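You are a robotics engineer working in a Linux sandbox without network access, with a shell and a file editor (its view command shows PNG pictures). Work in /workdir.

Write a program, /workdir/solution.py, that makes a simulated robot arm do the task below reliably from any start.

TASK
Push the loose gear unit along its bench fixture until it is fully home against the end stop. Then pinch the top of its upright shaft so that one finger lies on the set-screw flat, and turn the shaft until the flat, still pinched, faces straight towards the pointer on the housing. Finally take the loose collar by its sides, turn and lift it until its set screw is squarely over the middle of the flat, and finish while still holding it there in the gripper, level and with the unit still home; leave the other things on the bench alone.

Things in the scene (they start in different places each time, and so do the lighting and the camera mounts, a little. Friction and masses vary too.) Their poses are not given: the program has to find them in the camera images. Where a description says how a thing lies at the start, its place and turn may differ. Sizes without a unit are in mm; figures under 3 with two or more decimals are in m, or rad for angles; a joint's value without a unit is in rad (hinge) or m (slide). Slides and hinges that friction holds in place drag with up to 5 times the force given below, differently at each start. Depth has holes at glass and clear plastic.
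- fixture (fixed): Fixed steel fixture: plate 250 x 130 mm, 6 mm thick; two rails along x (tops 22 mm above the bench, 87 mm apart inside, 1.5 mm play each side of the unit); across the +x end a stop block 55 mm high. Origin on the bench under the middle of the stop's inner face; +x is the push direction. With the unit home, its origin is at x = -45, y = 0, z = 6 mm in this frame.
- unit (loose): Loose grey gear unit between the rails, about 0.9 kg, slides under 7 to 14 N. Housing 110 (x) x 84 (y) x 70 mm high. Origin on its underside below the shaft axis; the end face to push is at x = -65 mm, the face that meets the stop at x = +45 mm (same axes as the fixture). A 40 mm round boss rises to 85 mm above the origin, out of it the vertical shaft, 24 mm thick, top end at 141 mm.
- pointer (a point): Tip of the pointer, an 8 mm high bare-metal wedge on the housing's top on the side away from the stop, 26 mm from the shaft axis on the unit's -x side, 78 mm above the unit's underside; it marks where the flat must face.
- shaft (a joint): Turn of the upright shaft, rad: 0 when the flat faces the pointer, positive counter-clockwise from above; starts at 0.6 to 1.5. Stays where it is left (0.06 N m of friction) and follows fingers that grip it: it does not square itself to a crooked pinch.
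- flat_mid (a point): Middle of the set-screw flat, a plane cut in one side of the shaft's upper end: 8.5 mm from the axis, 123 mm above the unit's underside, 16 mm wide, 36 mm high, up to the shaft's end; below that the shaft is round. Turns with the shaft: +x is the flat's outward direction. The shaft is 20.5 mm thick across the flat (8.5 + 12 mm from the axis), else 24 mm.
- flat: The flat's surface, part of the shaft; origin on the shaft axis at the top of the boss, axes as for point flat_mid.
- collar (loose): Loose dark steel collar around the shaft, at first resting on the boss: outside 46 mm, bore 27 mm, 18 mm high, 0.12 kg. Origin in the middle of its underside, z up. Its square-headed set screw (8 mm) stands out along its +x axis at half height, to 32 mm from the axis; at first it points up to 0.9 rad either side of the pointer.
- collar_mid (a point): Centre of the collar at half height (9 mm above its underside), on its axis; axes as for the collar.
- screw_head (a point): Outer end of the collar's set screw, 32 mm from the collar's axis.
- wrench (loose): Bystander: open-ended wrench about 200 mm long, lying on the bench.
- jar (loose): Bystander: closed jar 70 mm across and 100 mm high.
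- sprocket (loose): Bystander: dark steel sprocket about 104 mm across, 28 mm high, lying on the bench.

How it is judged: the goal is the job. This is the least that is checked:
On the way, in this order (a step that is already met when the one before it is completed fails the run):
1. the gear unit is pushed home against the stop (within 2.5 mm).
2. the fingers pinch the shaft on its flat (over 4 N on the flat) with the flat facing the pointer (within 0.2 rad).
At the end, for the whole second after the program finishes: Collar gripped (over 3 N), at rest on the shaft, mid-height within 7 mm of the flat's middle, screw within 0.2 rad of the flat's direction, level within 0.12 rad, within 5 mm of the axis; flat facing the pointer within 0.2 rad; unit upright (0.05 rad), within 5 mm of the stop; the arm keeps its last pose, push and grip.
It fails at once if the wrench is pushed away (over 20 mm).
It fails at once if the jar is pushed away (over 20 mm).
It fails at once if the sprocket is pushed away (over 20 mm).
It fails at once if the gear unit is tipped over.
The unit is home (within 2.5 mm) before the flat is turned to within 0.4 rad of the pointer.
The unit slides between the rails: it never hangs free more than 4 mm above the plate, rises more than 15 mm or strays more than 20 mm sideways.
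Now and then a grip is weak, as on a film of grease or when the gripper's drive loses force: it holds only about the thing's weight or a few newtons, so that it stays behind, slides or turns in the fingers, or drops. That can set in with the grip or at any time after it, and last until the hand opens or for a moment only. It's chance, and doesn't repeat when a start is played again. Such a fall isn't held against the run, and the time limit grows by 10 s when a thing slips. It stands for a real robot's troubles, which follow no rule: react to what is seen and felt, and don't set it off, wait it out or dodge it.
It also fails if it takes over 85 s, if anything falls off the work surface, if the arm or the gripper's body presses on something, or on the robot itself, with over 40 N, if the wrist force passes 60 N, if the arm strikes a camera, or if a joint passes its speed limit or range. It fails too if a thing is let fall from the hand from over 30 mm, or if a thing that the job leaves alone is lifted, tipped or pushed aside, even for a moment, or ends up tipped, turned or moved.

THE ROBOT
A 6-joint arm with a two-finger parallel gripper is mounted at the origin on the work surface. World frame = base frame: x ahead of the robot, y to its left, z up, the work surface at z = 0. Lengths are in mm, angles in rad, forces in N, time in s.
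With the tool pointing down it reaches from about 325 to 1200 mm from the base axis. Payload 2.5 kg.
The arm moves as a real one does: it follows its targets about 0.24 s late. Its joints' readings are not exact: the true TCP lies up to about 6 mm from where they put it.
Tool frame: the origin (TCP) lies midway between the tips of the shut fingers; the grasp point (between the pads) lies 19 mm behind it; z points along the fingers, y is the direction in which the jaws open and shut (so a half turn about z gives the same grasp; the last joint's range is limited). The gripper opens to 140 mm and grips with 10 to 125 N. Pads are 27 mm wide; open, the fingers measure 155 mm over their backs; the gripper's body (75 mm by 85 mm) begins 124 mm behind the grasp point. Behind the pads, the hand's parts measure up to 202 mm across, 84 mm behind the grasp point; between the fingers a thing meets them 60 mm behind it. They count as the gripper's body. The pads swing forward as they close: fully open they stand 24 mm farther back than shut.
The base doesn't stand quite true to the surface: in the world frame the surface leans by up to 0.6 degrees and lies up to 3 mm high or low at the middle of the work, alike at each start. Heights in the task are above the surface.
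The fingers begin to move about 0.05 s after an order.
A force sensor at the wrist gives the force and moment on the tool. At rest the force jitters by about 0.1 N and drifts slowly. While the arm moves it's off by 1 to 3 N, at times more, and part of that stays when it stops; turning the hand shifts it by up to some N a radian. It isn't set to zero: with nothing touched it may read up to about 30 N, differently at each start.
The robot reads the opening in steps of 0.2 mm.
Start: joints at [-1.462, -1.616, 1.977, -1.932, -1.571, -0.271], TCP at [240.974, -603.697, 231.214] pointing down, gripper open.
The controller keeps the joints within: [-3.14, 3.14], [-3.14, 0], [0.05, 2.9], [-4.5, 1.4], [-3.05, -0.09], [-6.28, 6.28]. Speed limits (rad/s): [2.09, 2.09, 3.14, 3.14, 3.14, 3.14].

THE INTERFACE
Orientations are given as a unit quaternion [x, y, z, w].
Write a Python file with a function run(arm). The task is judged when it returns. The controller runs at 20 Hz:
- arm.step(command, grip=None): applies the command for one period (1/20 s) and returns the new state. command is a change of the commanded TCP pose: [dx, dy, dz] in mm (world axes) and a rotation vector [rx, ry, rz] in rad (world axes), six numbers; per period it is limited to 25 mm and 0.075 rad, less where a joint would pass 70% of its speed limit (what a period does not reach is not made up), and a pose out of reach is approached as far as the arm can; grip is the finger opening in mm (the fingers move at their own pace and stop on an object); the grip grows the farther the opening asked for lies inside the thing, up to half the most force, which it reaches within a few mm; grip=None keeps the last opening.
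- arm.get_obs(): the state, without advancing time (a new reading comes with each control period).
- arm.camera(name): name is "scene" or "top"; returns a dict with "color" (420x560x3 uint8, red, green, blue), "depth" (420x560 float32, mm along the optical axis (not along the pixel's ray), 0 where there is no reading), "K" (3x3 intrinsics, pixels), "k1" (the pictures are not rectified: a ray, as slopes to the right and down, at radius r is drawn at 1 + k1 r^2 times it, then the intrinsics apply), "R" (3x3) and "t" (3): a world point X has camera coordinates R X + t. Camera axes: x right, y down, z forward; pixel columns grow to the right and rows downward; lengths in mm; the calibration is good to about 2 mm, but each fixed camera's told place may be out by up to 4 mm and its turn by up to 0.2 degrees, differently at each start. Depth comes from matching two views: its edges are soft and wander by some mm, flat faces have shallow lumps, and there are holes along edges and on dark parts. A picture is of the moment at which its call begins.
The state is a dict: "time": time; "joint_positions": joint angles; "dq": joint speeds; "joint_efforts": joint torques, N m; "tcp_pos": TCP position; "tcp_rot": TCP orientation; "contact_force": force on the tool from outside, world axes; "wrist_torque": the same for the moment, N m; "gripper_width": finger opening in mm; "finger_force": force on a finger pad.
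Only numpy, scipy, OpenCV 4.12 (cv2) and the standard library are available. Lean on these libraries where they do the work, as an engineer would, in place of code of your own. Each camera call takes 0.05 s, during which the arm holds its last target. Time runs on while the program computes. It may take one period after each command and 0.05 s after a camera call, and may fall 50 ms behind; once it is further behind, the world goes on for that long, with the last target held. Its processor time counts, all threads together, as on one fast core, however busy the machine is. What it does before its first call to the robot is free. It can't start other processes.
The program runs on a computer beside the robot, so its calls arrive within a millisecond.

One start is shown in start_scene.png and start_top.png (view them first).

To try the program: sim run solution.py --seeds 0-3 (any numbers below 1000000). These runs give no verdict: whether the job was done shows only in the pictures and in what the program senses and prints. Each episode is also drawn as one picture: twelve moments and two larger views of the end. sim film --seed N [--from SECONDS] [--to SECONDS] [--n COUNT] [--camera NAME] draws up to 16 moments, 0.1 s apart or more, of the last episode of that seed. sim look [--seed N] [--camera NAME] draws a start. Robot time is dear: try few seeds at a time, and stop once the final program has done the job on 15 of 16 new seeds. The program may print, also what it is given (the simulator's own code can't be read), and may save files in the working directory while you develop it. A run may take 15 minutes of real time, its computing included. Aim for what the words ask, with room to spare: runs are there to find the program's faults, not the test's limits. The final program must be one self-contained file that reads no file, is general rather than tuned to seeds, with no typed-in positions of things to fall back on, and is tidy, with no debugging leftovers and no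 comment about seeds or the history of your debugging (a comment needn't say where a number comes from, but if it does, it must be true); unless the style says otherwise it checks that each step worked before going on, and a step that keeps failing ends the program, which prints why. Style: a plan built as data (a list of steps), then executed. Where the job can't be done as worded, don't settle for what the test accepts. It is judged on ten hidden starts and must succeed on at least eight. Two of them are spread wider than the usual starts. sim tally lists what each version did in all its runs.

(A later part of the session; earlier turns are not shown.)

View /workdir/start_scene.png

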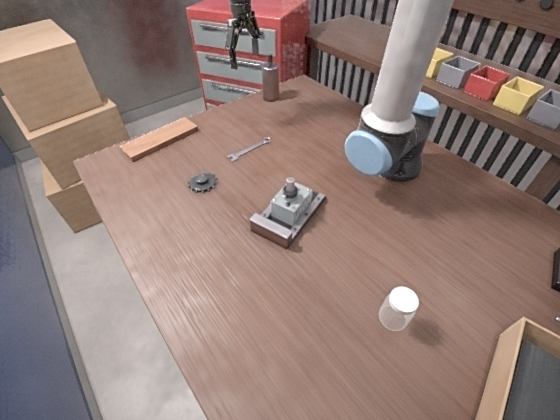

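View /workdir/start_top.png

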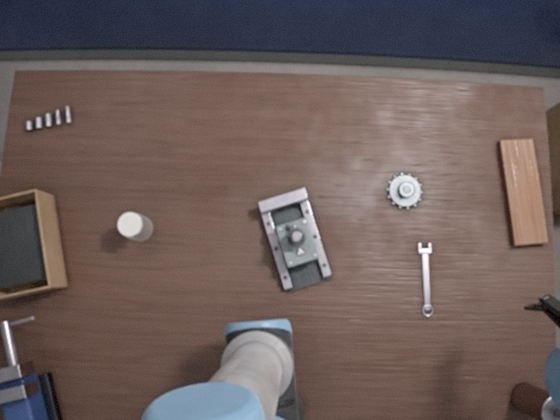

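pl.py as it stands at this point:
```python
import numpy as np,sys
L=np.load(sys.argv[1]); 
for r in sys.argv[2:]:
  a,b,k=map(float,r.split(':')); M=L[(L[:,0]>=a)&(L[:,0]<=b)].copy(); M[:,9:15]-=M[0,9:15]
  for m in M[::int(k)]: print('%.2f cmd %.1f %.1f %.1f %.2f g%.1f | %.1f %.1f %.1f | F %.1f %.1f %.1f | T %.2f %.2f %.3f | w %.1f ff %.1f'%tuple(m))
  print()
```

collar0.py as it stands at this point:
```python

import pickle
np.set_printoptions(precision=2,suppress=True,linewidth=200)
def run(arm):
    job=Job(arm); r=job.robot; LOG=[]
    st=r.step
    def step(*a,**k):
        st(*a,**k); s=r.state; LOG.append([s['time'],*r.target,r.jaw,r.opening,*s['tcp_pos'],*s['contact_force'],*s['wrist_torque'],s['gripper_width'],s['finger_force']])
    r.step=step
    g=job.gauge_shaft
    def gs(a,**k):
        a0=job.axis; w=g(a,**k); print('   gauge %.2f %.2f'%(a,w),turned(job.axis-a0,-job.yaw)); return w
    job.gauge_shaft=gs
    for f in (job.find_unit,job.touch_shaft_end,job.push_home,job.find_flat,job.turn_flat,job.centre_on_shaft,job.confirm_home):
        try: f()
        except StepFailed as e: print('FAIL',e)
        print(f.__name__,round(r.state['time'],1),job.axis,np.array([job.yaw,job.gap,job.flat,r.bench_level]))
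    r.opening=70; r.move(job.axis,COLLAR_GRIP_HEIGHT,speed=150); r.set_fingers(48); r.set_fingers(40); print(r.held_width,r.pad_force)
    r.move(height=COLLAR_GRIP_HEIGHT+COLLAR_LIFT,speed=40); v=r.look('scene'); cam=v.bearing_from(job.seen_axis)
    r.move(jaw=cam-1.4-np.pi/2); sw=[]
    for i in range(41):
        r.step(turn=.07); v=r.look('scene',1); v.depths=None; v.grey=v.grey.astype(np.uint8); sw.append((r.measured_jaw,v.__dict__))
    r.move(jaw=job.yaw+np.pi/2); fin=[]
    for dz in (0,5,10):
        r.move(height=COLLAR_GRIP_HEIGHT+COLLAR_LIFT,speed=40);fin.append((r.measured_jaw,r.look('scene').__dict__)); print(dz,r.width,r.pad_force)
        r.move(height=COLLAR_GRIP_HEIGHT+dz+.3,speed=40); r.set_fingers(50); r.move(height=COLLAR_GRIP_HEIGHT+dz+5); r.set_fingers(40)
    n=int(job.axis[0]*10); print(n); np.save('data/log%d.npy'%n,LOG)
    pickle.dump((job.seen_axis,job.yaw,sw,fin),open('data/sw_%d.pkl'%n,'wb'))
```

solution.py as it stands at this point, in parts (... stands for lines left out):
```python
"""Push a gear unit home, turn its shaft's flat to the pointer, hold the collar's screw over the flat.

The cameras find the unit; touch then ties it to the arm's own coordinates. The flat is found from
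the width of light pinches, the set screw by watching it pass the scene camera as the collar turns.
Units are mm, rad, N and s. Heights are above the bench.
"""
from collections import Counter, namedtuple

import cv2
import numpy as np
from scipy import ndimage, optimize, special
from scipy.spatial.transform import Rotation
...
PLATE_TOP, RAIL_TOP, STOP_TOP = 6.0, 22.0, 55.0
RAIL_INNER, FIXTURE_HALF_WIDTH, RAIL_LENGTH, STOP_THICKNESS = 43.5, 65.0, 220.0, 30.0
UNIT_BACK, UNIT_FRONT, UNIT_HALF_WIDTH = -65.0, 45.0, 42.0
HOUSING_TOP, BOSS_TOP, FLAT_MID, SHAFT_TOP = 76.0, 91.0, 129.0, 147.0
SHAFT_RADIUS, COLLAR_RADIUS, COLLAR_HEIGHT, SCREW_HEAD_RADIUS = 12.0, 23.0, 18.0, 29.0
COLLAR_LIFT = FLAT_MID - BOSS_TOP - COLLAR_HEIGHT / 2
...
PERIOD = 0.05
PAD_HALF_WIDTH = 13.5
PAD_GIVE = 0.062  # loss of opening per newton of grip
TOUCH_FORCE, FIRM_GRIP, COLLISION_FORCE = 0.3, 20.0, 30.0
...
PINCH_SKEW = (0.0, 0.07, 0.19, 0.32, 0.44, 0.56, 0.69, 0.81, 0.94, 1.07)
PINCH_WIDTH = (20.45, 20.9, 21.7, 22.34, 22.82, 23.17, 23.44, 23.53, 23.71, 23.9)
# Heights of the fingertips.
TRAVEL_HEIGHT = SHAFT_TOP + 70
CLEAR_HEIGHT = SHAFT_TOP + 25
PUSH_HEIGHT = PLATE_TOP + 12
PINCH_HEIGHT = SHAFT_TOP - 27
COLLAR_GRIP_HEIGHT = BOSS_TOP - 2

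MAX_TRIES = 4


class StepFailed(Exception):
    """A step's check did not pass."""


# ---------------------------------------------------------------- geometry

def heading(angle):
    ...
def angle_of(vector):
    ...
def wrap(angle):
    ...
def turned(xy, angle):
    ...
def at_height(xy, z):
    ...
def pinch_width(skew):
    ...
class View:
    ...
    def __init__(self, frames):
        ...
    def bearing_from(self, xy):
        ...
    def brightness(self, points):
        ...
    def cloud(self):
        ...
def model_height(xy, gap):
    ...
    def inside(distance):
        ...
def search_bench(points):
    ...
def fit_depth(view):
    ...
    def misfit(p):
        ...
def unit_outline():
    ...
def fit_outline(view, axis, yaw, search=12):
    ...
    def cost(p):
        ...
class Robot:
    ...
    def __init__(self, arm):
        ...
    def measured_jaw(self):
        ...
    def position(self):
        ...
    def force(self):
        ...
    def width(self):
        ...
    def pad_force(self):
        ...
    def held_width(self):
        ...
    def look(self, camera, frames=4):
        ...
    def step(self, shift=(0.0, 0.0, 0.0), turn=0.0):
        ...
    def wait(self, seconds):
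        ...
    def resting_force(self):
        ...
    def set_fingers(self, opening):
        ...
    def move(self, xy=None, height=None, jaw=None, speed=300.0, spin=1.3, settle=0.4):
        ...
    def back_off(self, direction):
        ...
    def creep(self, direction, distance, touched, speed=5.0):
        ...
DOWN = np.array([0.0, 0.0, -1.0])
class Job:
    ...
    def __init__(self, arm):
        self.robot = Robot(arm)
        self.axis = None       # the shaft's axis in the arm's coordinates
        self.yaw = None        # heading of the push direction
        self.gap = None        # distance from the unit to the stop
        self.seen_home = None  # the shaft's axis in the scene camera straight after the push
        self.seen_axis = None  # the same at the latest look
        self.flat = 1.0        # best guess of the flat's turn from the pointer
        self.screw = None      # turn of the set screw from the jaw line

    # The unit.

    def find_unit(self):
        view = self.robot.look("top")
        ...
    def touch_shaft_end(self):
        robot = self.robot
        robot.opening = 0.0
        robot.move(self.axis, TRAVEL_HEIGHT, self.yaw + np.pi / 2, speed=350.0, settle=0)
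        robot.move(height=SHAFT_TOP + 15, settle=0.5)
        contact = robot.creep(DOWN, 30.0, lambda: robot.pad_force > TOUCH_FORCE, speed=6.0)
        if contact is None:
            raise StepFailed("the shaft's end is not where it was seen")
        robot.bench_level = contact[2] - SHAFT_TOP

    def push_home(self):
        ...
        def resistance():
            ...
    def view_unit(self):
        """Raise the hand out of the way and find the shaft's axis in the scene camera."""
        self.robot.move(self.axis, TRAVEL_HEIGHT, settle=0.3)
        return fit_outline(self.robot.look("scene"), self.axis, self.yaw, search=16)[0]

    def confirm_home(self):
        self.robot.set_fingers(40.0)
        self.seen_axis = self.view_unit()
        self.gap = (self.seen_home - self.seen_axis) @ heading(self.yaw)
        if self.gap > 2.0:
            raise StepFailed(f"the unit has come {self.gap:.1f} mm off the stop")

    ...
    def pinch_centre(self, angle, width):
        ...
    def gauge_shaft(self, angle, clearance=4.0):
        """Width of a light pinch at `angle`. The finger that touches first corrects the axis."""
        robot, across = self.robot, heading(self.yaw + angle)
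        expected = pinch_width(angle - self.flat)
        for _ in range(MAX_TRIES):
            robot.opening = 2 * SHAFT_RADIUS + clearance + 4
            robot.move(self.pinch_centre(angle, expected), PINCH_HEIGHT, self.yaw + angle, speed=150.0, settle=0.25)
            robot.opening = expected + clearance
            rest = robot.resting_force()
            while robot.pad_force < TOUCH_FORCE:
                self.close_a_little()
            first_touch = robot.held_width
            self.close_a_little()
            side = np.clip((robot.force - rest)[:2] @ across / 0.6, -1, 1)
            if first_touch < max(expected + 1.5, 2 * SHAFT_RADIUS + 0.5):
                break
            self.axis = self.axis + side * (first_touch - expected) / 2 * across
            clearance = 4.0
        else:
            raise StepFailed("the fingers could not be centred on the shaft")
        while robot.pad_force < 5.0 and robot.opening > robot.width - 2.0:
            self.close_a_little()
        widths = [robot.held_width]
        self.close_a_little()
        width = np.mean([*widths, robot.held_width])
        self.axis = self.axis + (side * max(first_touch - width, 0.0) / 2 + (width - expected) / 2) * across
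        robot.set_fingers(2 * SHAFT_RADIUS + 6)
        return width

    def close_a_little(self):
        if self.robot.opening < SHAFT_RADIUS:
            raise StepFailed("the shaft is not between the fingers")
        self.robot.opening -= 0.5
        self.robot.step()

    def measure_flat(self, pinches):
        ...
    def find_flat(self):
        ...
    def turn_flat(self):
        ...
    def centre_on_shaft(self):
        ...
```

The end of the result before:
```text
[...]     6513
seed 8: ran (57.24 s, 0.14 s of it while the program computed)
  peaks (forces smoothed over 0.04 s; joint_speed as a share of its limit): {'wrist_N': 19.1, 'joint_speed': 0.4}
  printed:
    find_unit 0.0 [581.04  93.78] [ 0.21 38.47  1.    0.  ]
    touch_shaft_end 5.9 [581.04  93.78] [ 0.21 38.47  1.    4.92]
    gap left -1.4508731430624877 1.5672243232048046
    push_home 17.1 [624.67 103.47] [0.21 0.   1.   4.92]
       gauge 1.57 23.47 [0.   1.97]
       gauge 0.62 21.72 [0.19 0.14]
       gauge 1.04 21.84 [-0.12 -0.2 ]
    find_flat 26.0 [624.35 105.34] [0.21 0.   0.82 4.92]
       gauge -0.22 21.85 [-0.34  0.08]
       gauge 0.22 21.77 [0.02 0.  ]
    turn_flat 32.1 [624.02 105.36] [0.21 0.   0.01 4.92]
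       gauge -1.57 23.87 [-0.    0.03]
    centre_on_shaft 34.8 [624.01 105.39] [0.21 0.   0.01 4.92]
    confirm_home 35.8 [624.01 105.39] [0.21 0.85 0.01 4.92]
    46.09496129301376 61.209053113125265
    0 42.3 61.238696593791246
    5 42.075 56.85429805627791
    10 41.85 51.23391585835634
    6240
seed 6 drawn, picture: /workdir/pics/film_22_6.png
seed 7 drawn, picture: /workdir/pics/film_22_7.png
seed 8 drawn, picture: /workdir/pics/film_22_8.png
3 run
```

```bash
cd /workdir; cat > v3.py <<'E'
from solution import *
import pickle,glob
def mk(d):
    v=View.__new__(View); v.__dict__=dict(d); v.grey=v.grey.astype(float); return v
def face(v,a):
    cam=v.bearing_from(a); z,l=np.mgrid[170:50:-.5,-45:45:.45]
    return v.brightness(at_height(a+l[...,None]*heading(cam+np.pi/2),z)).astype(np.uint8)
if __name__=='__main__':
  rows=[]
  for f in sorted(glob.glob('data/sw_*.pkl')):
    a,yaw,sw,fin=pickle.load(open(f,'rb'))
    rows.append(np.hstack([face(mk(d),a) for j,d in sw[2::4]][:9]))
    rows.append(np.hstack([face(mk(d),a) for j,d in fin]+[np.zeros((240,1200),np.uint8)]))
    cam=mk(sw[0][1]).bearing_from(a); ph=np.arange(-1,1,.01)
    S=np.array([mk(d).brightness(at_height(a+29*heading(cam+ph),FLAT_MID+1)) for j,d in sw])
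    rows[-1][:,600:1000]=cv2.resize(S.astype(np.uint8),(400,240),interpolation=0)
  cv2.imwrite('a.png',np.vstack(rows))
E
python3 v3.py
```

View /workdir/a.png

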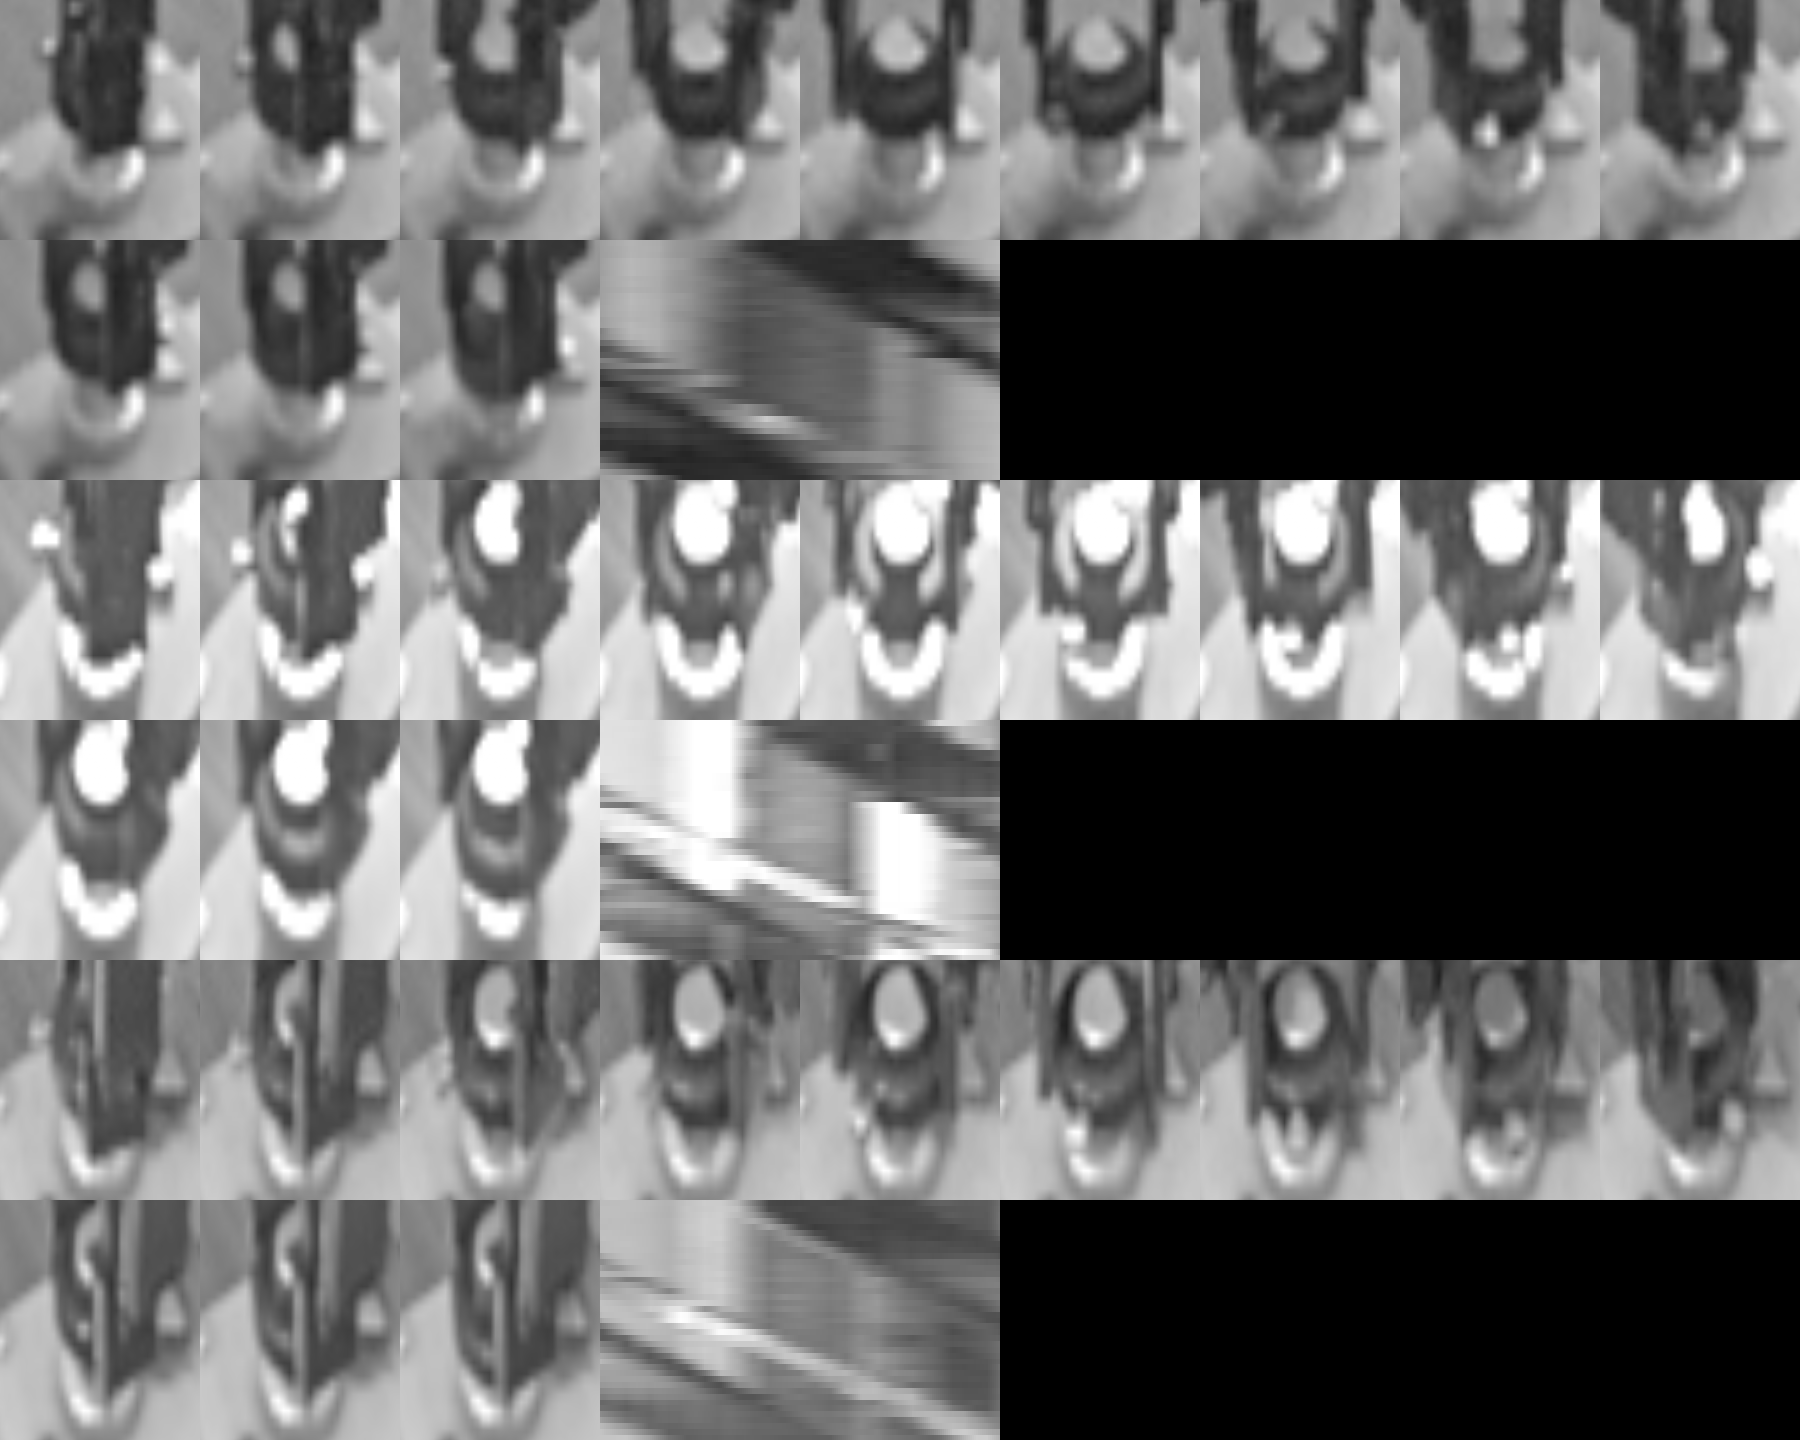

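```bash
cd /workdir; cat > vision2.py <<'E'
def screw_track(view, axis, height):
    """Brightness along the arc that the screw's head sweeps on the camera's side of the collar."""
    arc = axis + SCREW_HEAD_RADIUS * heading(view.bearing_from(axis) + SCREW_ARC)
    return view.brightness(at_height(arc, height + np.array([[-1.0], [1.5], [4.0]]))).mean(axis=0)


def find_passage(jaws, tracks):
    """Jaw angle at which the bright screw head faced the camera, or None if it has not gone by.

    The tracks are shifted by the hand's turn and averaged, so that glints and background, which
    stand still, smear out, while the screw, which turns with the hand, gives a narrow peak.
    """
    pitch = 0.01
    passages = np.arange(jaws[0] - SCREW_ARC[0], jaws[-1] - SCREW_ARC[-1], pitch)
    flank = round(0.25 / pitch)
    if len(passages) < 2 * flank + 20:
        return None
    profile = np.mean([np.interp(passages + angle, jaws, column)
                       for angle, column in zip(SCREW_ARC, np.transpose(tracks))], axis=0)
    profile = ndimage.gaussian_filter1d(profile, 0.04 / pitch)
    middle, before, after = profile[flank:-flank], profile[:-2 * flank], profile[2 * flank:]
    contrast = middle / np.maximum(before, after) - 1
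    best = np.argmax(np.where(contrast > 0.6 * contrast.max(), middle - (before + after) / 2, -np.inf))
    if contrast.max() < 0.15 or not 5 <= best < len(middle) - 5:
        return None
    return passages[flank + best]


def collar_height(view, axis, jaw):
    """Height of the held collar's middle, from the part of its lower rim that no finger hides."""
    bearing = view.bearing_from(axis)
    angles = np.linspace(-1.0, 1.0, 41)
    near_finger = wrap(2 * (jaw - bearing)) / 2
    rim = axis + COLLAR_RADIUS * heading(bearing + angles[np.abs(angles - near_finger) > 0.75])
    heights = np.arange(BOSS_TOP, FLAT_MID + 5, 0.25)
    profile = view.brightness(at_height(rim, heights[:, None])).mean(axis=1)
    darkening = -ndimage.gaussian_filter1d(np.log(profile + 30), 6, order=1)
    return heights[np.argmax(darkening)] + COLLAR_HEIGHT / 2
E
cat > collar.py <<'E'
    # The collar.

    def grip_collar(self, jaw):
        robot, size = self.robot, 2 * COLLAR_RADIUS
        robot.opening = COLLAR_OPENING
        robot.move(self.axis, jaw=jaw, settle=0)
        robot.set_fingers(COLLAR_OPENING)
        robot.move(height=COLLAR_GRIP_HEIGHT, speed=200.0, settle=0.3)
        robot.set_fingers(size + 12)
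        while robot.opening > size + 2 and robot.pad_force < 5.0:
            robot.opening -= 2.0
            robot.step()
        robot.wait(0.1)
        if robot.pad_force > 5.0:
            self.search_jaw = wrap(2 * (jaw + np.pi / 3) - np.pi) / 2 - np.pi / 2
            raise StepFailed("a finger came down on the set screw")
        robot.set_fingers(size - 6)
        robot.wait(0.15)
        self.grip = robot.pad_force
        if self.grip < FIRM_GRIP or abs(robot.held_width - size) > 2.0:
            raise StepFailed(f"no firm grip on the collar ({self.grip:.0f} N at {robot.held_width:.1f} mm)")

    def check_grip(self):
        if self.robot.pad_force < self.grip - 5.0:
            raise StepFailed(f"the grip on the collar fell from {self.grip:.0f} to {self.robot.pad_force:.0f} N")

    def check_lift(self):
        robot = self.robot
        error = collar_height(robot.look("scene", frames=3), self.seen_axis, robot.jaw) - FLAT_MID
        robot.step()
        self.check_grip()
        if abs(error) > 4.5:
            raise StepFailed(f"the collar is seen {error:.1f} mm off the flat's middle")

    def watch_screw_pass(self, height, last_jaw):
        """Turn the held collar until its screw has passed the scene camera, and note the screw's place."""
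        robot, jaws, tracks = self.robot, [], []
        while robot.jaw < last_jaw:
            robot.step(turn=0.07)
            self.check_grip()
            jaws.append(robot.jaw + wrap(robot.measured_jaw - robot.jaw))
            tracks.append(screw_track(robot.look("scene", frames=1), self.seen_axis, height))
            passage = find_passage(np.maximum.accumulate(jaws), tracks)
            if passage is not None:
                self.screw = self.camera_bearing - passage
                return
        raise StepFailed("the set screw was not seen to turn with the hand")

    def find_screw(self):
        """Find the screw with the collar just off the boss, and leave it short of the camera's side."""
        robot = self.robot
        self.grip_collar(self.search_jaw)
        first_jaw = self.camera_bearing - np.pi - 0.15
        robot.move(height=COLLAR_GRIP_HEIGHT + 1, jaw=first_jaw, settle=0.2)
        self.watch_screw_pass(BOSS_TOP + 1 + COLLAR_HEIGHT / 2, first_jaw + 2 * np.pi + 0.5)
        robot.move(height=COLLAR_GRIP_HEIGHT, jaw=self.camera_bearing - SCREW_RUN_UP - self.screw)
        self.check_grip()
        robot.set_fingers(COLLAR_OPENING)

    def take_collar(self):
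        self.grip_collar(self.camera_bearing - SCREW_RUN_UP - SCREW_IN_GRIP)

    def lift_collar(self):
        self.robot.move(height=COLLAR_GRIP_HEIGHT + COLLAR_LIFT, speed=40.0)
        self.check_grip()

    def measure_screw(self):
        self.watch_screw_pass(FLAT_MID, self.robot.jaw + 2 * SCREW_RUN_UP + 0.2)

    def align_screw(self):
        self.robot.move(jaw=self.yaw + np.pi + self.flat - self.screw, spin=1.0, settle=0.6)
        self.check_lift()

    # Ways back from a failed step.

    def set_collar_down(self):
        """Lower the collar onto the boss, if it is still held, and open the fingers."""
        robot = self.robot
        robot.wait(0.3)
        rest = robot.resting_force()
        drop = robot.target[2] - robot.bench_level - COLLAR_GRIP_HEIGHT
        if drop > 0.5:
            self.search_jaw = wrap(2 * robot.jaw - np.pi) / 2 - np.pi / 2
        if robot.pad_force > TOUCH_FORCE:
            robot.creep(DOWN, drop, lambda: robot.force[2] - rest[2] > 6.0, speed=10.0)
        robot.set_fingers(COLLAR_OPENING)

    def let_go_of_shaft(self):
        self.robot.set_fingers(2 * SHAFT_RADIUS + 8)

    def rise(self):
        self.robot.move(height=TRAVEL_HEIGHT)

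    def leave_view(self):
        self.rise()
        self.robot.move(self.parking)


# -------------------------------------------------------------------- plan

# When `action` fails, `recovery` is run and the plan goes on from the step named `resume`.
Step = namedtuple("Step", "name action recovery resume")

PLAN = [
    Step("find the unit", Job.find_unit, None, "find the unit"),
    Step("touch the shaft's end", Job.touch_shaft_end, Job.leave_view, "find the unit"),
    Step("push the unit home", Job.push_home, Job.leave_view, "find the unit"),
    Step("find the flat", Job.find_flat, Job.let_go_of_shaft, "find the flat"),
    Step("turn the flat to the pointer", Job.turn_flat, Job.let_go_of_shaft, "turn the flat to the pointer"),
    Step("centre on the shaft", Job.centre_on_shaft, Job.let_go_of_shaft, "centre on the shaft"),
    Step("confirm the unit is home", Job.confirm_home, None, "push the unit home"),
    Step("find the set screw", Job.find_screw, Job.set_collar_down, "find the set screw"),
    Step("take the collar by its sides", Job.take_collar, Job.set_collar_down, "find the set screw"),
    Step("lift the collar", Job.lift_collar, Job.set_collar_down, "take the collar by its sides"),
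    Step("measure the screw in the grip", Job.measure_screw, Job.set_collar_down, "find the set screw"),
    Step("turn the screw over the flat", Job.align_screw, Job.set_collar_down, "find the set screw"),
]


def execute(plan, job):
    names, failures, index = [step.name for step in plan], Counter(), 0
    while index < len(plan):
        step = plan[index]
        try:
            step.action(job)
            index += 1
        except StepFailed as reason:
            failures[step.name] += 1
            if failures[step.name] == MAX_TRIES:
                raise StepFailed(f"could not {step.name} in {MAX_TRIES} tries: {reason}") from None
            print(f"Trying again to {step.name}: {reason}")
            if step.recovery:
                step.recovery(job)
            index = names.index(step.resume)


def run(arm):
    try:
        execute(PLAN, Job(arm))
    except StepFailed as reason:
        print(f"Stopped: {reason}")
    else:
        print("Done: holding the collar with its set screw over the flat.")
E
python3 - <<'E'
s=open('solution.py').read()
s=s.replace('#VISION2\n',open('vision2.py').read()).replace('#COLLAR\n',open('collar.py').read())
s=s.replace('''
MAX_TRIES = 4
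''','''
# Handling the collar.
COLLAR_OPENING = 74.0                   # clears the set screw all the way round
SCREW_ARC = np.linspace(-0.4, 0.4, 17)  # watched for the screw, either side of the camera's bearing
SCREW_RUN_UP = 1.0                      # how far short of that bearing the screw starts its last turn
SCREW_IN_GRIP = np.pi / 2 - 0.2         # leaves the collar's rim in the camera's sight at the end

MAX_TRIES = 4
''')
s=s.replace('''        self.screw = None      # turn of the set screw from the jaw line
''','''        self.screw = None      # turn of the set screw from the jaw line
        self.grip = None       # pad force when the collar was taken
        self.search_jaw = None
        self.camera_bearing = None
        self.parking = self.robot.target[:2]
''')
s=s.replace('''        self.gap = (self.seen_home''','''        self.search_jaw = self.yaw - np.pi / 2
        self.gap = (self.seen_home''')
s=s.replace('''        return fit_outline(self.robot.look("scene"), self.axis, self.yaw, search=16)[0]''','''        view = self.robot.look("scene")
        axis, _ = fit_outline(view, self.axis, self.yaw, search=16)
        self.camera_bearing = view.bearing_from(axis)
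        return axis''')
open('solution.py','w').write(s)
E
cat > dev.py <<'E'

# ---- development instrumentation
import pickle
np.set_printoptions(precision=2,suppress=True,linewidth=200)
_run=run; REC={'sweeps':[],'log':[],'fin':[]}
def _wrap(st):
    def act(job):
        REC['job']=job
        try: st.action(job)
        finally: REC.setdefault('t',[]).append(round(job.robot.state['time'],1))
    return st._replace(action=act)
PLAN=[_wrap(s) for s in PLAN]
_step=Robot.step
def step(r,*a,**k):
    _step(r,*a,**k); s=r.state; REC['log'].append([s['time'],*r.target,r.jaw,r.opening,*s['tcp_pos'],*s['contact_force'],*s['wrist_torque'],s['gripper_width'],s['finger_force']])
Robot.step=step
_fp=find_passage
def find_passage(j,t):
    if len(j)==1: REC['sweeps'].append(None)
    p=_fp(j,t); REC['sweeps'][-1]=(j,list(t),p); return p
_ch=collar_height
def collar_height(v,a,j):
    h=_ch(v,a,j); v.depths=None; REC['fin'].append((v.__dict__,a,j)); print('height err %.1f'%(h-FLAT_MID),end=' '); return h
def run(arm):
    _run(arm); job=REC.pop('job'); r=job.robot; n=int(job.axis[0]*10)
    print(n,REC['t']); print('yaw %.2f flat %.3f offstop %.2f screw2-screw1 %.3f grip %.1f/%.1f dz %.1f'%(job.yaw,job.flat,job.gap,(job.screw or 0)-SCREW_IN_GRIP,r.pad_force,job.grip or 0,r.bench_level))
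    if AUDIT:
        REC['audit']=[]; j=r.jaw
        for k in range(2):
            r.move(height=COLLAR_GRIP_HEIGHT+.2,speed=30); r.set_fingers(74); r.move(height=TRAVEL_HEIGHT,settle=0); r.move(job.axis+[-30,-220],jaw=j)
            v=r.look('top',6); v.depths=None; REC['audit'].append((v.__dict__,job.axis,job.yaw))
            if k==0: job.grip_collar(j); r.move(height=COLLAR_GRIP_HEIGHT+1,jaw=j-1.57)
    np.save('data/log%d.npy'%n,REC['log']); pickle.dump(REC,open('data/rec_%d.pkl'%n,'wb'))
AUDIT=False
E
python3 - <<'E'
from v3 import *
for f in sorted(glob.glob('data/sw_*.pkl')):
    a,yaw,sw,fin=pickle.load(open(f,'rb'))
    print([collar_height(mk(d),a,j)-FLAT_MID for j,d in fin], find_passage(np.unwrap([j for j,d in sw]),[screw_track(mk(d),a,FLAT_MID) for j,d in sw]))
E
(cat solution.py dev.py; echo AUDIT=True) > t.py; sim run t.py --seeds 9-12
```

```text
[np.float64(5.75), np.float64(0.25), np.float64(-4.75)] None
[np.float64(6.5), np.float64(1.0), np.float64(-4.25)] -0.2496648028646835
[np.float64(7.5), np.float64(1.75), np.float64(-3.25)] -0.30699144567094017
seed 9: stopped at 85.00 s: out of time (85.0 s, 0.15 s of it while the program computed)
  peaks (forces smoothed over 0.04 s; joint_speed as a share of its limit): {'wrist_N': 18.19, 'joint_speed': 0.41}
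  printed:
    height err 6.5 Trying again to turn the screw over the flat: the collar is seen 6.5 mm off the flat's middle
    Trying again to measure the screw in the grip: the set screw was not seen to turn with the hand
seed 10: stopped at 95.01 s: out of time (95.01 s, 0.13 s of it while the program computed)
  peaks (forces smoothed over 0.04 s; joint_speed as a share of its limit): {'wrist_N': 19.58, 'joint_speed': 0.41}
  printed:
    Trying again to lift the collar: the grip on the collar fell from 36 to 17 N
    Trying again to measure the screw in the grip: the grip on the collar fell from 55 to 46 N
    height err 5.0 Trying again to turn the screw over the flat: the collar is seen 5.0 mm off the flat's middle
seed 11: stopped at 105.01 s: out of time (105.01 s, 0.14 s of it while the program computed)
  peaks (forces smoothed over 0.04 s; joint_speed as a share of its limit): {'wrist_N': 21.59, 'joint_speed': 0.41}
  printed:
    Trying again to find the set screw: the grip on the collar fell from 62 to 55 N
    Trying again to lift the collar: the grip on the collar fell from 62 to 54 N
    height err 4.8 Trying again to turn the screw over the flat: the collar is seen 4.8 mm off the flat's middle
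    Trying again to measure the screw in the grip: the set screw was not seen to turn with the hand
seed 12: stopped at 85.00 s: out of time (85.0 s, 0.15 s of it while the program computed)
  peaks (forces smoothed over 0.04 s; joint_speed as a share of its limit): {'wrist_N': 19.78, 'joint_speed': 0.41}
  printed:
    height err 6.0 Trying again to turn the screw over the flat: the collar is seen 6.0 mm off the flat's middle
seed 9 drawn, picture: /workdir/pics/film_26_9.png
seed 10 drawn, picture: /workdir/pics/film_26_10.png
seed 11 drawn, picture: /workdir/pics/film_26_11.png
seed 12 drawn, picture: /workdir/pics/film_26_12.png
4 run
```

```bash
cd /workdir; python3 - <<'E'
from v3 import *
def ch(view,axis,jaw,f,sig):
    bearing = view.bearing_from(axis)
    angles = np.linspace(-1.0, 1.0, 41)
    near_finger = wrap(2 * (jaw - bearing)) / 2
    rim = axis + COLLAR_RADIUS * heading(bearing + angles[np.abs(angles - near_finger) > 0.75])
    heights = np.arange(BOSS_TOP, FLAT_MID + 10, 0.25)
    profile = view.brightness(at_height(rim, heights[:, None])).mean(axis=1)
    if sig==0: return profile[::12].round()
    return float(heights[np.argmax(-ndimage.gaussian_filter1d(f(profile), sig, order=1))] + 9-FLAT_MID)
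for f in sorted(glob.glob('data/sw_*.pkl')):
    a,yaw,sw,fin=pickle.load(open(f,'rb'))
    for g in (lambda p:p,lambda p:p**2.2):
        print([ch(mk(d),a,j,g,6) for j,d in fin],[ch(mk(d),a,j,g,6) for j,d in sw[4:24:3]])
    for j,d in fin: print(ch(mk(d),a,j,0,0))
E
python3 pl.py data/log6513.npy 0:37:8 | cut -c1-60,90-
```

```text
[4.75, -0.75, -5.75] [5.0, 4.75, 5.0, 4.75, 5.0, 4.75, 5.0]
[3.5, -2.25, -7.0] [3.25, 3.5, 3.75, 3.25, 3.75, 3.25, 3.5]
[116. 124. 136. 148. 152. 149. 145. 144. 147. 147. 136. 109.  77.  59.
  54.  55.]
[113. 121. 134. 145. 151. 151. 148. 145. 135. 113.  86.  68.  62.  62.
  61.  56.]
[112. 119. 130. 140. 146. 145. 136. 121. 100.  82.  73.  71.  69.  63.
  55.  52.]
[4.75, 0.25, -5.0] [7.25, 6.75, 5.75, 4.75, 5.0, 4.25, 5.0]
[3.75, -1.75, -5.75] [6.0, 5.5, 4.75, 4.0, 4.25, 3.75, -8.75]
[143. 148. 170. 203. 223. 237. 245. 241. 229. 216. 204. 176. 143. 116.
 103. 101.]
[142. 147. 169. 202. 223. 237. 244. 236. 216. 186. 148. 117. 100.  96.
 105. 121.]
[144. 149. 171. 200. 217. 228. 233. 217. 172. 126. 107. 102. 105. 114.
 130. 143.]
[6.75, 0.75, -4.25] [5.0, 5.0, 5.0, 4.75, 4.25, 3.25, 4.5]
[5.5, -0.5, -5.25] [4.25, 3.75, 4.0, 4.0, 3.5, -1.25, 3.5]
[151. 152. 164. 183. 200. 207. 204. 199. 196. 191. 181. 162. 134. 108.
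  96. 101.]
[150. 151. 164. 182. 200. 207. 205. 199. 190. 171. 142. 115. 100. 100.
 109. 116.]
[152. 154. 166. 185. 202. 209. 202. 186. 160. 130. 109. 103. 107. 113.
 111. 102.]
0.60 cmd 242.8 -599.8 231.1 0.39 g0.0 | 241.0 -603.7 231.2 |0.000 | w 139.9 ff 0.0
1.00 cmd 295.8 -487.2 228.9 0.54 g0.0 | 266.3 -552.0 230.6 |02 -0.003 | w 42.7 ff 0.0
1.40 cmd 354.4 -362.8 226.5 0.71 g0.0 | 323.2 -433.7 228.6 |02 -0.035 | w 0.0 ff 0.0
1.80 cmd 412.9 -238.5 224.1 0.88 g0.0 | 382.0 -309.9 225.9 |2 -0.048 | w 0.0 ff 0.0
2.20 cmd 471.4 -114.2 221.7 1.05 g0.0 | 440.5 -186.0 223.1 |.02 -0.062 | w 0.0 ff 0.0
2.60 cmd 529.9 10.2 219.3 1.22 g0.0 | 498.7 -62.4 220.9 | F -0.053 | w 0.0 ff 0.0
3.00 cmd 583.0 122.8 217.1 1.38 g0.0 | 556.8 61.2 218.9 | F 0.050 | w 0.0 ff 0.0
3.40 cmd 584.8 126.7 162.0 1.38 g0.0 | 583.6 122.2 194.3 | F-0.053 | w 0.0 ff 0.0
3.80 cmd 584.8 126.7 162.0 1.38 g0.0 | 584.7 126.6 163.9 | F -0.061 | w 0.0 ff 0.0
4.20 cmd 584.8 126.7 160.2 1.38 g0.0 | 584.8 126.7 161.4 | F -0.061 | w 0.0 ff 0.0
4.60 cmd 584.8 126.7 157.8 1.38 g0.0 | 584.8 126.8 159.2 | F-0.046 | w 0.0 ff 0.0
5.00 cmd 584.8 126.7 155.4 1.38 g0.0 | 584.8 126.8 156.8 | F0.050 | w 0.0 ff 0.0
5.40 cmd 584.8 126.7 153.0 1.38 g0.0 | 584.8 126.8 154.4 | F-0.041 | w 0.0 ff 0.0
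5.80 cmd 584.8 126.7 150.6 1.38 g0.0 | 584.8 126.8 152.0 | F-0.035 | w 0.0 ff 0.0
6.20 cmd 584.8 126.7 168.1 1.38 g0.0 | 584.7 126.7 154.3 | F-0.050 | w 0.0 ff 0.0
6.60 cmd 551.0 133.2 176.8 1.38 g0.0 | 580.9 127.4 174.4 | F-0.048 | w 0.0 ff 0.0
7.00 cmd 490.0 144.9 176.8 1.38 g0.0 | 511.3 141.0 177.3 | F0.048 | w 0.0 ff 0.0
7.40 cmd 490.0 144.9 129.7 1.38 g0.0 | 491.5 144.7 161.6 | F -0.029 | w 0.0 ff 0.0
7.80 cmd 490.0 144.9 61.3 1.38 g0.0 | 490.8 144.9 99.7 | F 0050 | w 0.0 ff 0.0
8.20 cmd 490.0 144.9 22.8 1.38 g0.0 | 490.4 144.9 37.0 | F 0.057 | w 0.0 ff 0.0
8.60 cmd 490.0 144.9 22.8 1.38 g0.0 | 490.0 144.9 23.4 | F 0.054 | w 0.0 ff 0.0
9.00 cmd 493.7 144.2 22.8 1.38 g0.0 | 491.0 144.7 22.8 | F 0041 | w 0.0 ff 0.0
9.40 cmd 499.6 143.0 22.8 1.38 g0.0 | 496.3 143.7 22.7 | F -.041 | w 0.0 ff 0.0
9.80 cmd 505.5 141.9 22.8 1.38 g0.0 | 502.1 142.6 22.8 | F -.046 | w 0.0 ff 0.0
10.20 cmd 511.4 140.8 22.8 1.38 g0.0 | 508.0 141.4 22.8 | F -0.042 | w 0.0 ff 0.0
10.60 cmd 510.5 141.0 22.8 1.38 g0.0 | 513.3 140.4 22.7 | F .063 | w 0.0 ff 0.4
11.00 cmd 516.4 139.9 22.8 1.38 g0.0 | 512.8 140.5 22.8 | F 0.047 | w 0.0 ff 0.0
11.40 cmd 524.2 138.4 22.8 1.38 g0.0 | 519.6 139.3 22.7 | F .064 | w 0.0 ff 1.0
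11.80 cmd 532.1 136.9 22.8 1.38 g0.0 | 527.4 137.7 22.7 | F .049 | w 0.0 ff 0.9
12.20 cmd 539.9 135.3 22.8 1.38 g0.0 | 535.2 136.3 22.6 | F .057 | w -0.0 ff 0.9
12.60 cmd 547.8 133.8 22.8 1.38 g0.0 | 543.0 134.8 22.6 | F 0.043 | w -0.0 ff 0.8
13.00 cmd 555.7 132.3 22.8 1.38 g0.0 | 550.9 133.3 22.6 | F 0.058 | w -0.0 ff 0.7
13.40 cmd 563.5 130.8 22.8 1.38 g0.0 | 558.7 131.8 22.5 | F 0.053 | w -0.0 ff 0.7
13.80 cmd 569.8 129.6 22.8 1.38 g0.0 | 566.5 130.3 22.5 | F 0.047 | w 0.0 ff 0.7
14.20 cmd 571.4 129.3 22.8 1.38 g0.0 | 570.0 129.6 22.5 | F 0.046 | w 0.0 ff 0.7
14.60 cmd 572.9 129.0 22.8 1.38 g0.0 | 571.7 129.3 22.5 | F 0.056 | w 0.0 ff 0.7
15.00 cmd 574.5 128.7 22.8 1.38 g0.0 | 573.3 129.0 22.5 | F 0.069 | w 0.0 ff 0.7
15.40 cmd 572.3 129.4 22.5 1.38 g0.0 | 574.3 129.0 22.5 | F -0.061 | w 0.0 ff 9.1
15.80 cmd 562.5 131.3 26.1 1.38 g0.0 | 569.3 130.0 22.6 | F 0.042 | w -0.0 ff 0.0
16.20 cmd 562.5 131.3 129.3 1.38 g0.0 | 563.6 131.1 69.5 | F -0.064 | w -0.0 ff 0.0
16.60 cmd 562.5 131.3 221.8 1.38 g0.0 | 564.4 131.1 176.6 |  -0.043 | w -0.0 ff 0.0
17.00 cmd 641.9 116.1 221.8 1.38 g0.0 | 594.7 125.3 219.7 |  -0.052 | w -0.0 ff 0.0
17.40 cmd 651.4 114.3 221.8 1.38 g0.0 | 646.7 115.2 221.8 | 9 -0.059 | w -0.0 ff 0.0
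18.00 cmd 651.4 114.3 176.8 1.38 g60.0 | 651.6 114.3 193.6 | -0.047 | w 60.1 ff 0.0
18.40 cmd 651.4 114.6 135.9 1.38 g54.0 | 651.7 114.4 164.5 | -0.055 | w 54.0 ff 0.0
18.80 cmd 651.5 114.7 124.8 1.38 g54.0 | 651.4 114.7 128.6 | -0.053 | w 54.0 ff 0.0
19.20 cmd 651.5 114.7 124.8 1.38 g46.7 | 651.4 114.7 124.9 |00 -0.041 | w 47.2 ff 0.0
19.60 cmd 651.5 114.7 124.8 1.38 g42.7 | 651.5 114.7 124.8 |2 -0.058 | w 43.2 ff 0.0
20.00 cmd 651.5 114.7 124.8 1.38 g38.7 | 651.5 114.7 124.8 |02 -0.040 | w 39.1 ff 0.0
20.40 cmd 651.5 114.7 124.8 1.38 g34.7 | 651.5 114.7 124.7 |01 -0.034 | w 35.1 ff 0.0
20.80 cmd 651.5 114.7 124.8 1.38 g30.7 | 651.4 114.7 124.8 |1 -0.047 | w 31.3 ff 0.0
21.20 cmd 651.5 114.7 124.8 1.38 g26.7 | 651.5 114.7 124.8 |02 -0.054 | w 27.2 ff 0.0
21.60 cmd 651.7 115.9 124.8 1.38 g32.0 | 651.5 114.9 124.7 |.03 -0.039 | w 31.9 ff 0.0
22.00 cmd 651.7 115.9 124.8 1.38 g27.2 | 651.7 115.9 124.7 | -0.054 | w 27.2 ff 0.0
22.40 cmd 651.7 115.9 124.8 1.38 g23.2 | 651.7 115.8 124.8 |0 -0.038 | w 23.6 ff 0.7
22.80 cmd 651.7 115.9 124.8 1.37 g32.0 | 651.7 115.9 124.8 | -0.051 | w 29.9 ff 0.0
23.20 cmd 652.1 115.8 124.8 0.92 g32.0 | 651.9 115.8 124.8 | -0.046 | w 31.9 ff 0.0
23.60 cmd 652.5 115.7 124.8 0.47 g32.0 | 652.3 115.8 124.8 | -0.035 | w 31.9 ff 0.0
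24.00 cmd 652.5 115.6 124.8 0.45 g25.8 | 652.5 115.7 124.7 |1 -0.038 | w 26.3 ff 0.0
24.40 cmd 652.5 115.6 124.8 0.45 g22.3 | 652.5 115.6 124.8 |01 -0.005 | w 22.9 ff 0.0
24.80 cmd 652.5 115.6 124.8 0.45 g30.0 | 652.5 115.7 124.8 |.02 -0.010 | w 29.9 ff 0.0
25.20 cmd 652.3 115.9 124.8 0.78 g32.0 | 652.4 115.8 124.8 | -0.038 | w 31.9 ff 0.0
25.60 cmd 652.2 116.0 124.8 0.87 g32.0 | 652.3 116.0 124.8 |2 -0.045 | w 31.9 ff 0.0
26.00 cmd 652.2 116.0 124.8 0.87 g23.3 | 652.2 116.0 124.7 |2 -0.050 | w 23.9 ff 0.0
26.40 cmd 652.2 116.0 124.8 0.87 g30.0 | 652.2 116.1 124.8 |1 -0.040 | w 29.0 ff 0.0
26.80 cmd 652.9 116.3 124.8 0.66 g30.0 | 652.5 116.1 124.8 |02 -0.042 | w 29.9 ff 0.0
27.20 cmd 653.0 116.3 124.8 0.65 g30.0 | 652.9 116.3 124.7 |4 -0.019 | w 29.9 ff 0.0
27.60 cmd 653.0 116.3 124.8 0.65 g15.4 | 653.0 116.3 125.0 |28 -0.018 | w 17.6 ff 58.2
28.00 cmd 653.2 115.8 124.8 0.35 g15.4 | 653.2 116.0 125.0 |39 0.207 | w 17.6 ff 58.3
28.40 cmd 653.3 115.3 124.8 0.04 g15.4 | 653.3 115.5 125.0 |66 0.243 | w 17.6 ff 58.3
28.80 cmd 653.3 114.9 124.8 -0.19 g15.4 | 653.3 115.0 125.0 86 0.313 | w 17.6 ff 58.4
29.20 cmd 653.3 114.9 124.8 -0.19 g15.4 | 653.3 114.9 125.0 93 0.313 | w 17.6 ff 58.4
29.60 cmd 653.2 114.8 124.8 -0.23 g32.0 | 653.3 114.9 124.8 03 0.098 | w 31.9 ff 0.0
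30.00 cmd 652.6 114.8 124.8 -0.41 g32.0 | 652.7 114.8 124.8 1 0.143 | w 31.9 ff 0.0
30.40 cmd 652.6 114.8 124.8 -0.41 g24.3 | 652.6 114.8 124.7 .01 0.151 | w 25.0 ff 0.0
30.80 cmd 652.6 114.8 124.8 -0.41 g20.3 | 652.4 114.8 124.7 2 0.247 | w 21.1 ff 10.3
31.20 cmd 652.4 115.0 124.8 -0.25 g32.0 | 652.5 114.8 124.8 02 0.146 | w 31.9 ff 0.0
31.60 cmd 652.1 115.5 124.8 0.04 g32.0 | 652.2 115.3 124.7 |2 0.082 | w 31.9 ff 0.0
32.00 cmd 652.1 115.5 124.8 0.04 g24.8 | 652.1 115.5 124.8 |2 0.073 | w 25.4 ff 0.0
32.40 cmd 652.1 115.5 124.8 0.04 g20.8 | 652.3 115.5 124.8 |2 0.043 | w 21.6 ff 4.9
32.80 cmd 652.1 115.5 124.8 -0.01 g32.0 | 652.2 115.5 124.7 01 0.047 | w 31.9 ff 0.0
33.20 cmd 651.9 115.4 124.8 -0.51 g32.0 | 652.0 115.5 124.8 .02 0.136 | w 31.9 ff 0.0
33.60 cmd 651.6 115.4 124.8 -1.02 g32.0 | 651.8 115.4 124.7 .00 0.203 | w 31.9 ff 0.0
34.00 cmd 651.4 115.4 124.8 -1.54 g32.0 | 651.5 115.4 124.7 .00 0.309 | w 31.9 ff 0.0
34.40 cmd 651.3 115.4 124.8 -1.76 g32.0 | 651.3 115.4 124.7 0 0.365 | w 31.9 ff 0.0
34.80 cmd 651.3 115.4 124.8 -1.76 g26.4 | 651.3 115.4 124.8 03 0.361 | w 27.0 ff 0.0
35.20 cmd 651.3 115.4 124.8 -1.76 g22.4 | 651.3 115.5 124.9 5 0.365 | w 23.2 ff 10.1
35.60 cmd 651.3 115.4 124.8 -1.76 g40.0 | 651.3 115.4 124.8 01 0.376 | w 40.1 ff 0.0
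36.00 cmd 651.3 115.4 211.4 -1.76 g40.0 | 651.6 115.4 159.1 .03 0.384 | w 40.1 ff 0.0
36.40 cmd 651.3 115.5 221.8 -1.76 g40.0 | 651.8 115.4 216.7 4 0.376 | w 40.1 ff 0.0
37.00 cmd 651.3 115.5 175.5 -1.76 g70.0 | 651.6 115.5 204.0  0.378 | w 70.0 ff 0.0
```

```bash
cd /workdir; python3 - <<'E'
s=open('solution.py').read()
s=s.replace('''FLAT_MID + 5, 0.25)''','''FLAT_MID + 10, 0.25)''').replace('np.log(profile + 30), 6','profile, 6').replace("np.argmax(darkening)] + COLLAR","np.argmax(darkening)] - RIM_BIAS + COLLAR")
s=s.replace('''at the end

MAX''','''at the end
RIM_BIAS = 5.0                          # measured: the dark collar's lower rim is seen this much too high

MAX''')
s=s.replace('''            while robot.pad_force < TOUCH_FORCE:
                self.close_a_little()''','''            while robot.pad_force < TOUCH_FORCE:
                self.close_a_little(1.2 if robot.opening > expected + 6 else 0.5)''')
s=s.replace("def close_a_little(self):","def close_a_little(self, amount=0.5):").replace("opening -= 0.5","opening -= amount")
s=s.replace("speed=350.0, settle=0)\n        robot.move(height=SHAFT_TOP + 15","speed=450.0, settle=0)\n        robot.move(height=SHAFT_TOP + 13")
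open('solution.py','w').write(s)
s=open('dev.py').read()
s=s.replace('''        finally: REC.setdefault('t',[]).append(round(job.robot.state['time'],1))''','''        except StepFailed: print('[t=%.1f]'%job.robot.state['time'],end=' '); raise
        finally:
            REC.setdefault('t',[]).append(round(job.robot.state['time'],1))
            if 'n' not in REC: REC['n']=int(job.axis[0]*100); print('id',REC['n'])
            np.save('data/log%d.npy'%REC['n'],REC['log']); pickle.dump({k:REC[k] for k in('sweeps','fin')},open('data/rec_%d.pkl'%REC['n'],'wb'))''').replace("n=int(job.axis[0]*10)","n=REC['n']").replace("print(n,REC","print(REC")
open('dev.py','w').write(s)
E
(cat solution.py dev.py; echo AUDIT=True) > t.py; sim run t.py --seeds 9-12
```

```text
seed 9: stopped at 85.00 s: out of time (85.0 s, 0.15 s of it while the program computed)
  peaks (forces smoothed over 0.04 s; joint_speed as a share of its limit): {'wrist_N': 18.22, 'joint_speed': 0.41}
  printed:
    id 61889
    height err -15.0 [t=50.5] Trying again to turn the screw over the flat: the collar is seen -15.0 mm off the flat's middle
    [t=73.8] Trying again to measure the screw in the grip: the set screw was not seen to turn with the hand
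    [t=82.0] Trying again to find the set screw: the grip on the collar fell from 55 to 5 N
seed 10: ran (64.59 s, 0.14 s of it while the program computed)
  peaks (forces smoothed over 0.04 s; joint_speed as a share of its limit): {'wrist_N': 19.96, 'joint_speed': 0.49}
  printed:
    id 54716
    height err -0.5 Done: holding the collar with its set screw over the flat.
    [0.0, 4.7, 16.4, 24.0, 30.3, 33.0, 34.0, 42.5, 44.8, 46.1, 48.8, 50.8]
    yaw -0.25 flat 0.005 offstop -0.27 screw2-screw1 0.030 grip 61.8/61.4 dz 5.5
seed 11: ran (65.68 s, 0.13 s of it while the program computed)
  peaks (forces smoothed over 0.04 s; joint_speed as a share of its limit): {'wrist_N': 21.98, 'joint_speed': 0.47}
  printed:
    id 59737
    height err -1.8 Done: holding the collar with its set screw over the flat.
    [0.0, 4.7, 17.1, 24.8, 31.3, 34.0, 35.0, 44.5, 46.2, 47.5, 50.1, 51.9]
    yaw -0.32 flat 0.015 offstop -0.33 screw2-screw1 0.010 grip 61.8/61.8 dz 5.3
seed 12: ran (67.36 s, 0.16 s of it while the program computed)
  peaks (forces smoothed over 0.04 s; joint_speed as a share of its limit): {'wrist_N': 19.68, 'joint_speed': 0.5}
  printed:
    id 50428
    height err 0.8 Done: holding the collar with its set screw over the flat.
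    [0.0, 4.9, 16.9, 24.3, 30.8, 33.5, 34.5, 45.2, 47.4, 48.7, 51.4, 53.6]
    yaw -0.21 flat 0.010 offstop -0.35 screw2-screw1 -0.010 grip 61.8/61.5 dz 5.4
seed 9 drawn, picture: /workdir/pics/film_30_9.png
seed 10 drawn, picture: /workdir/pics/film_30_10.png
seed 11 drawn, picture: /workdir/pics/film_30_11.png
seed 12 drawn, picture: /workdir/pics/film_30_12.png
4 run
```

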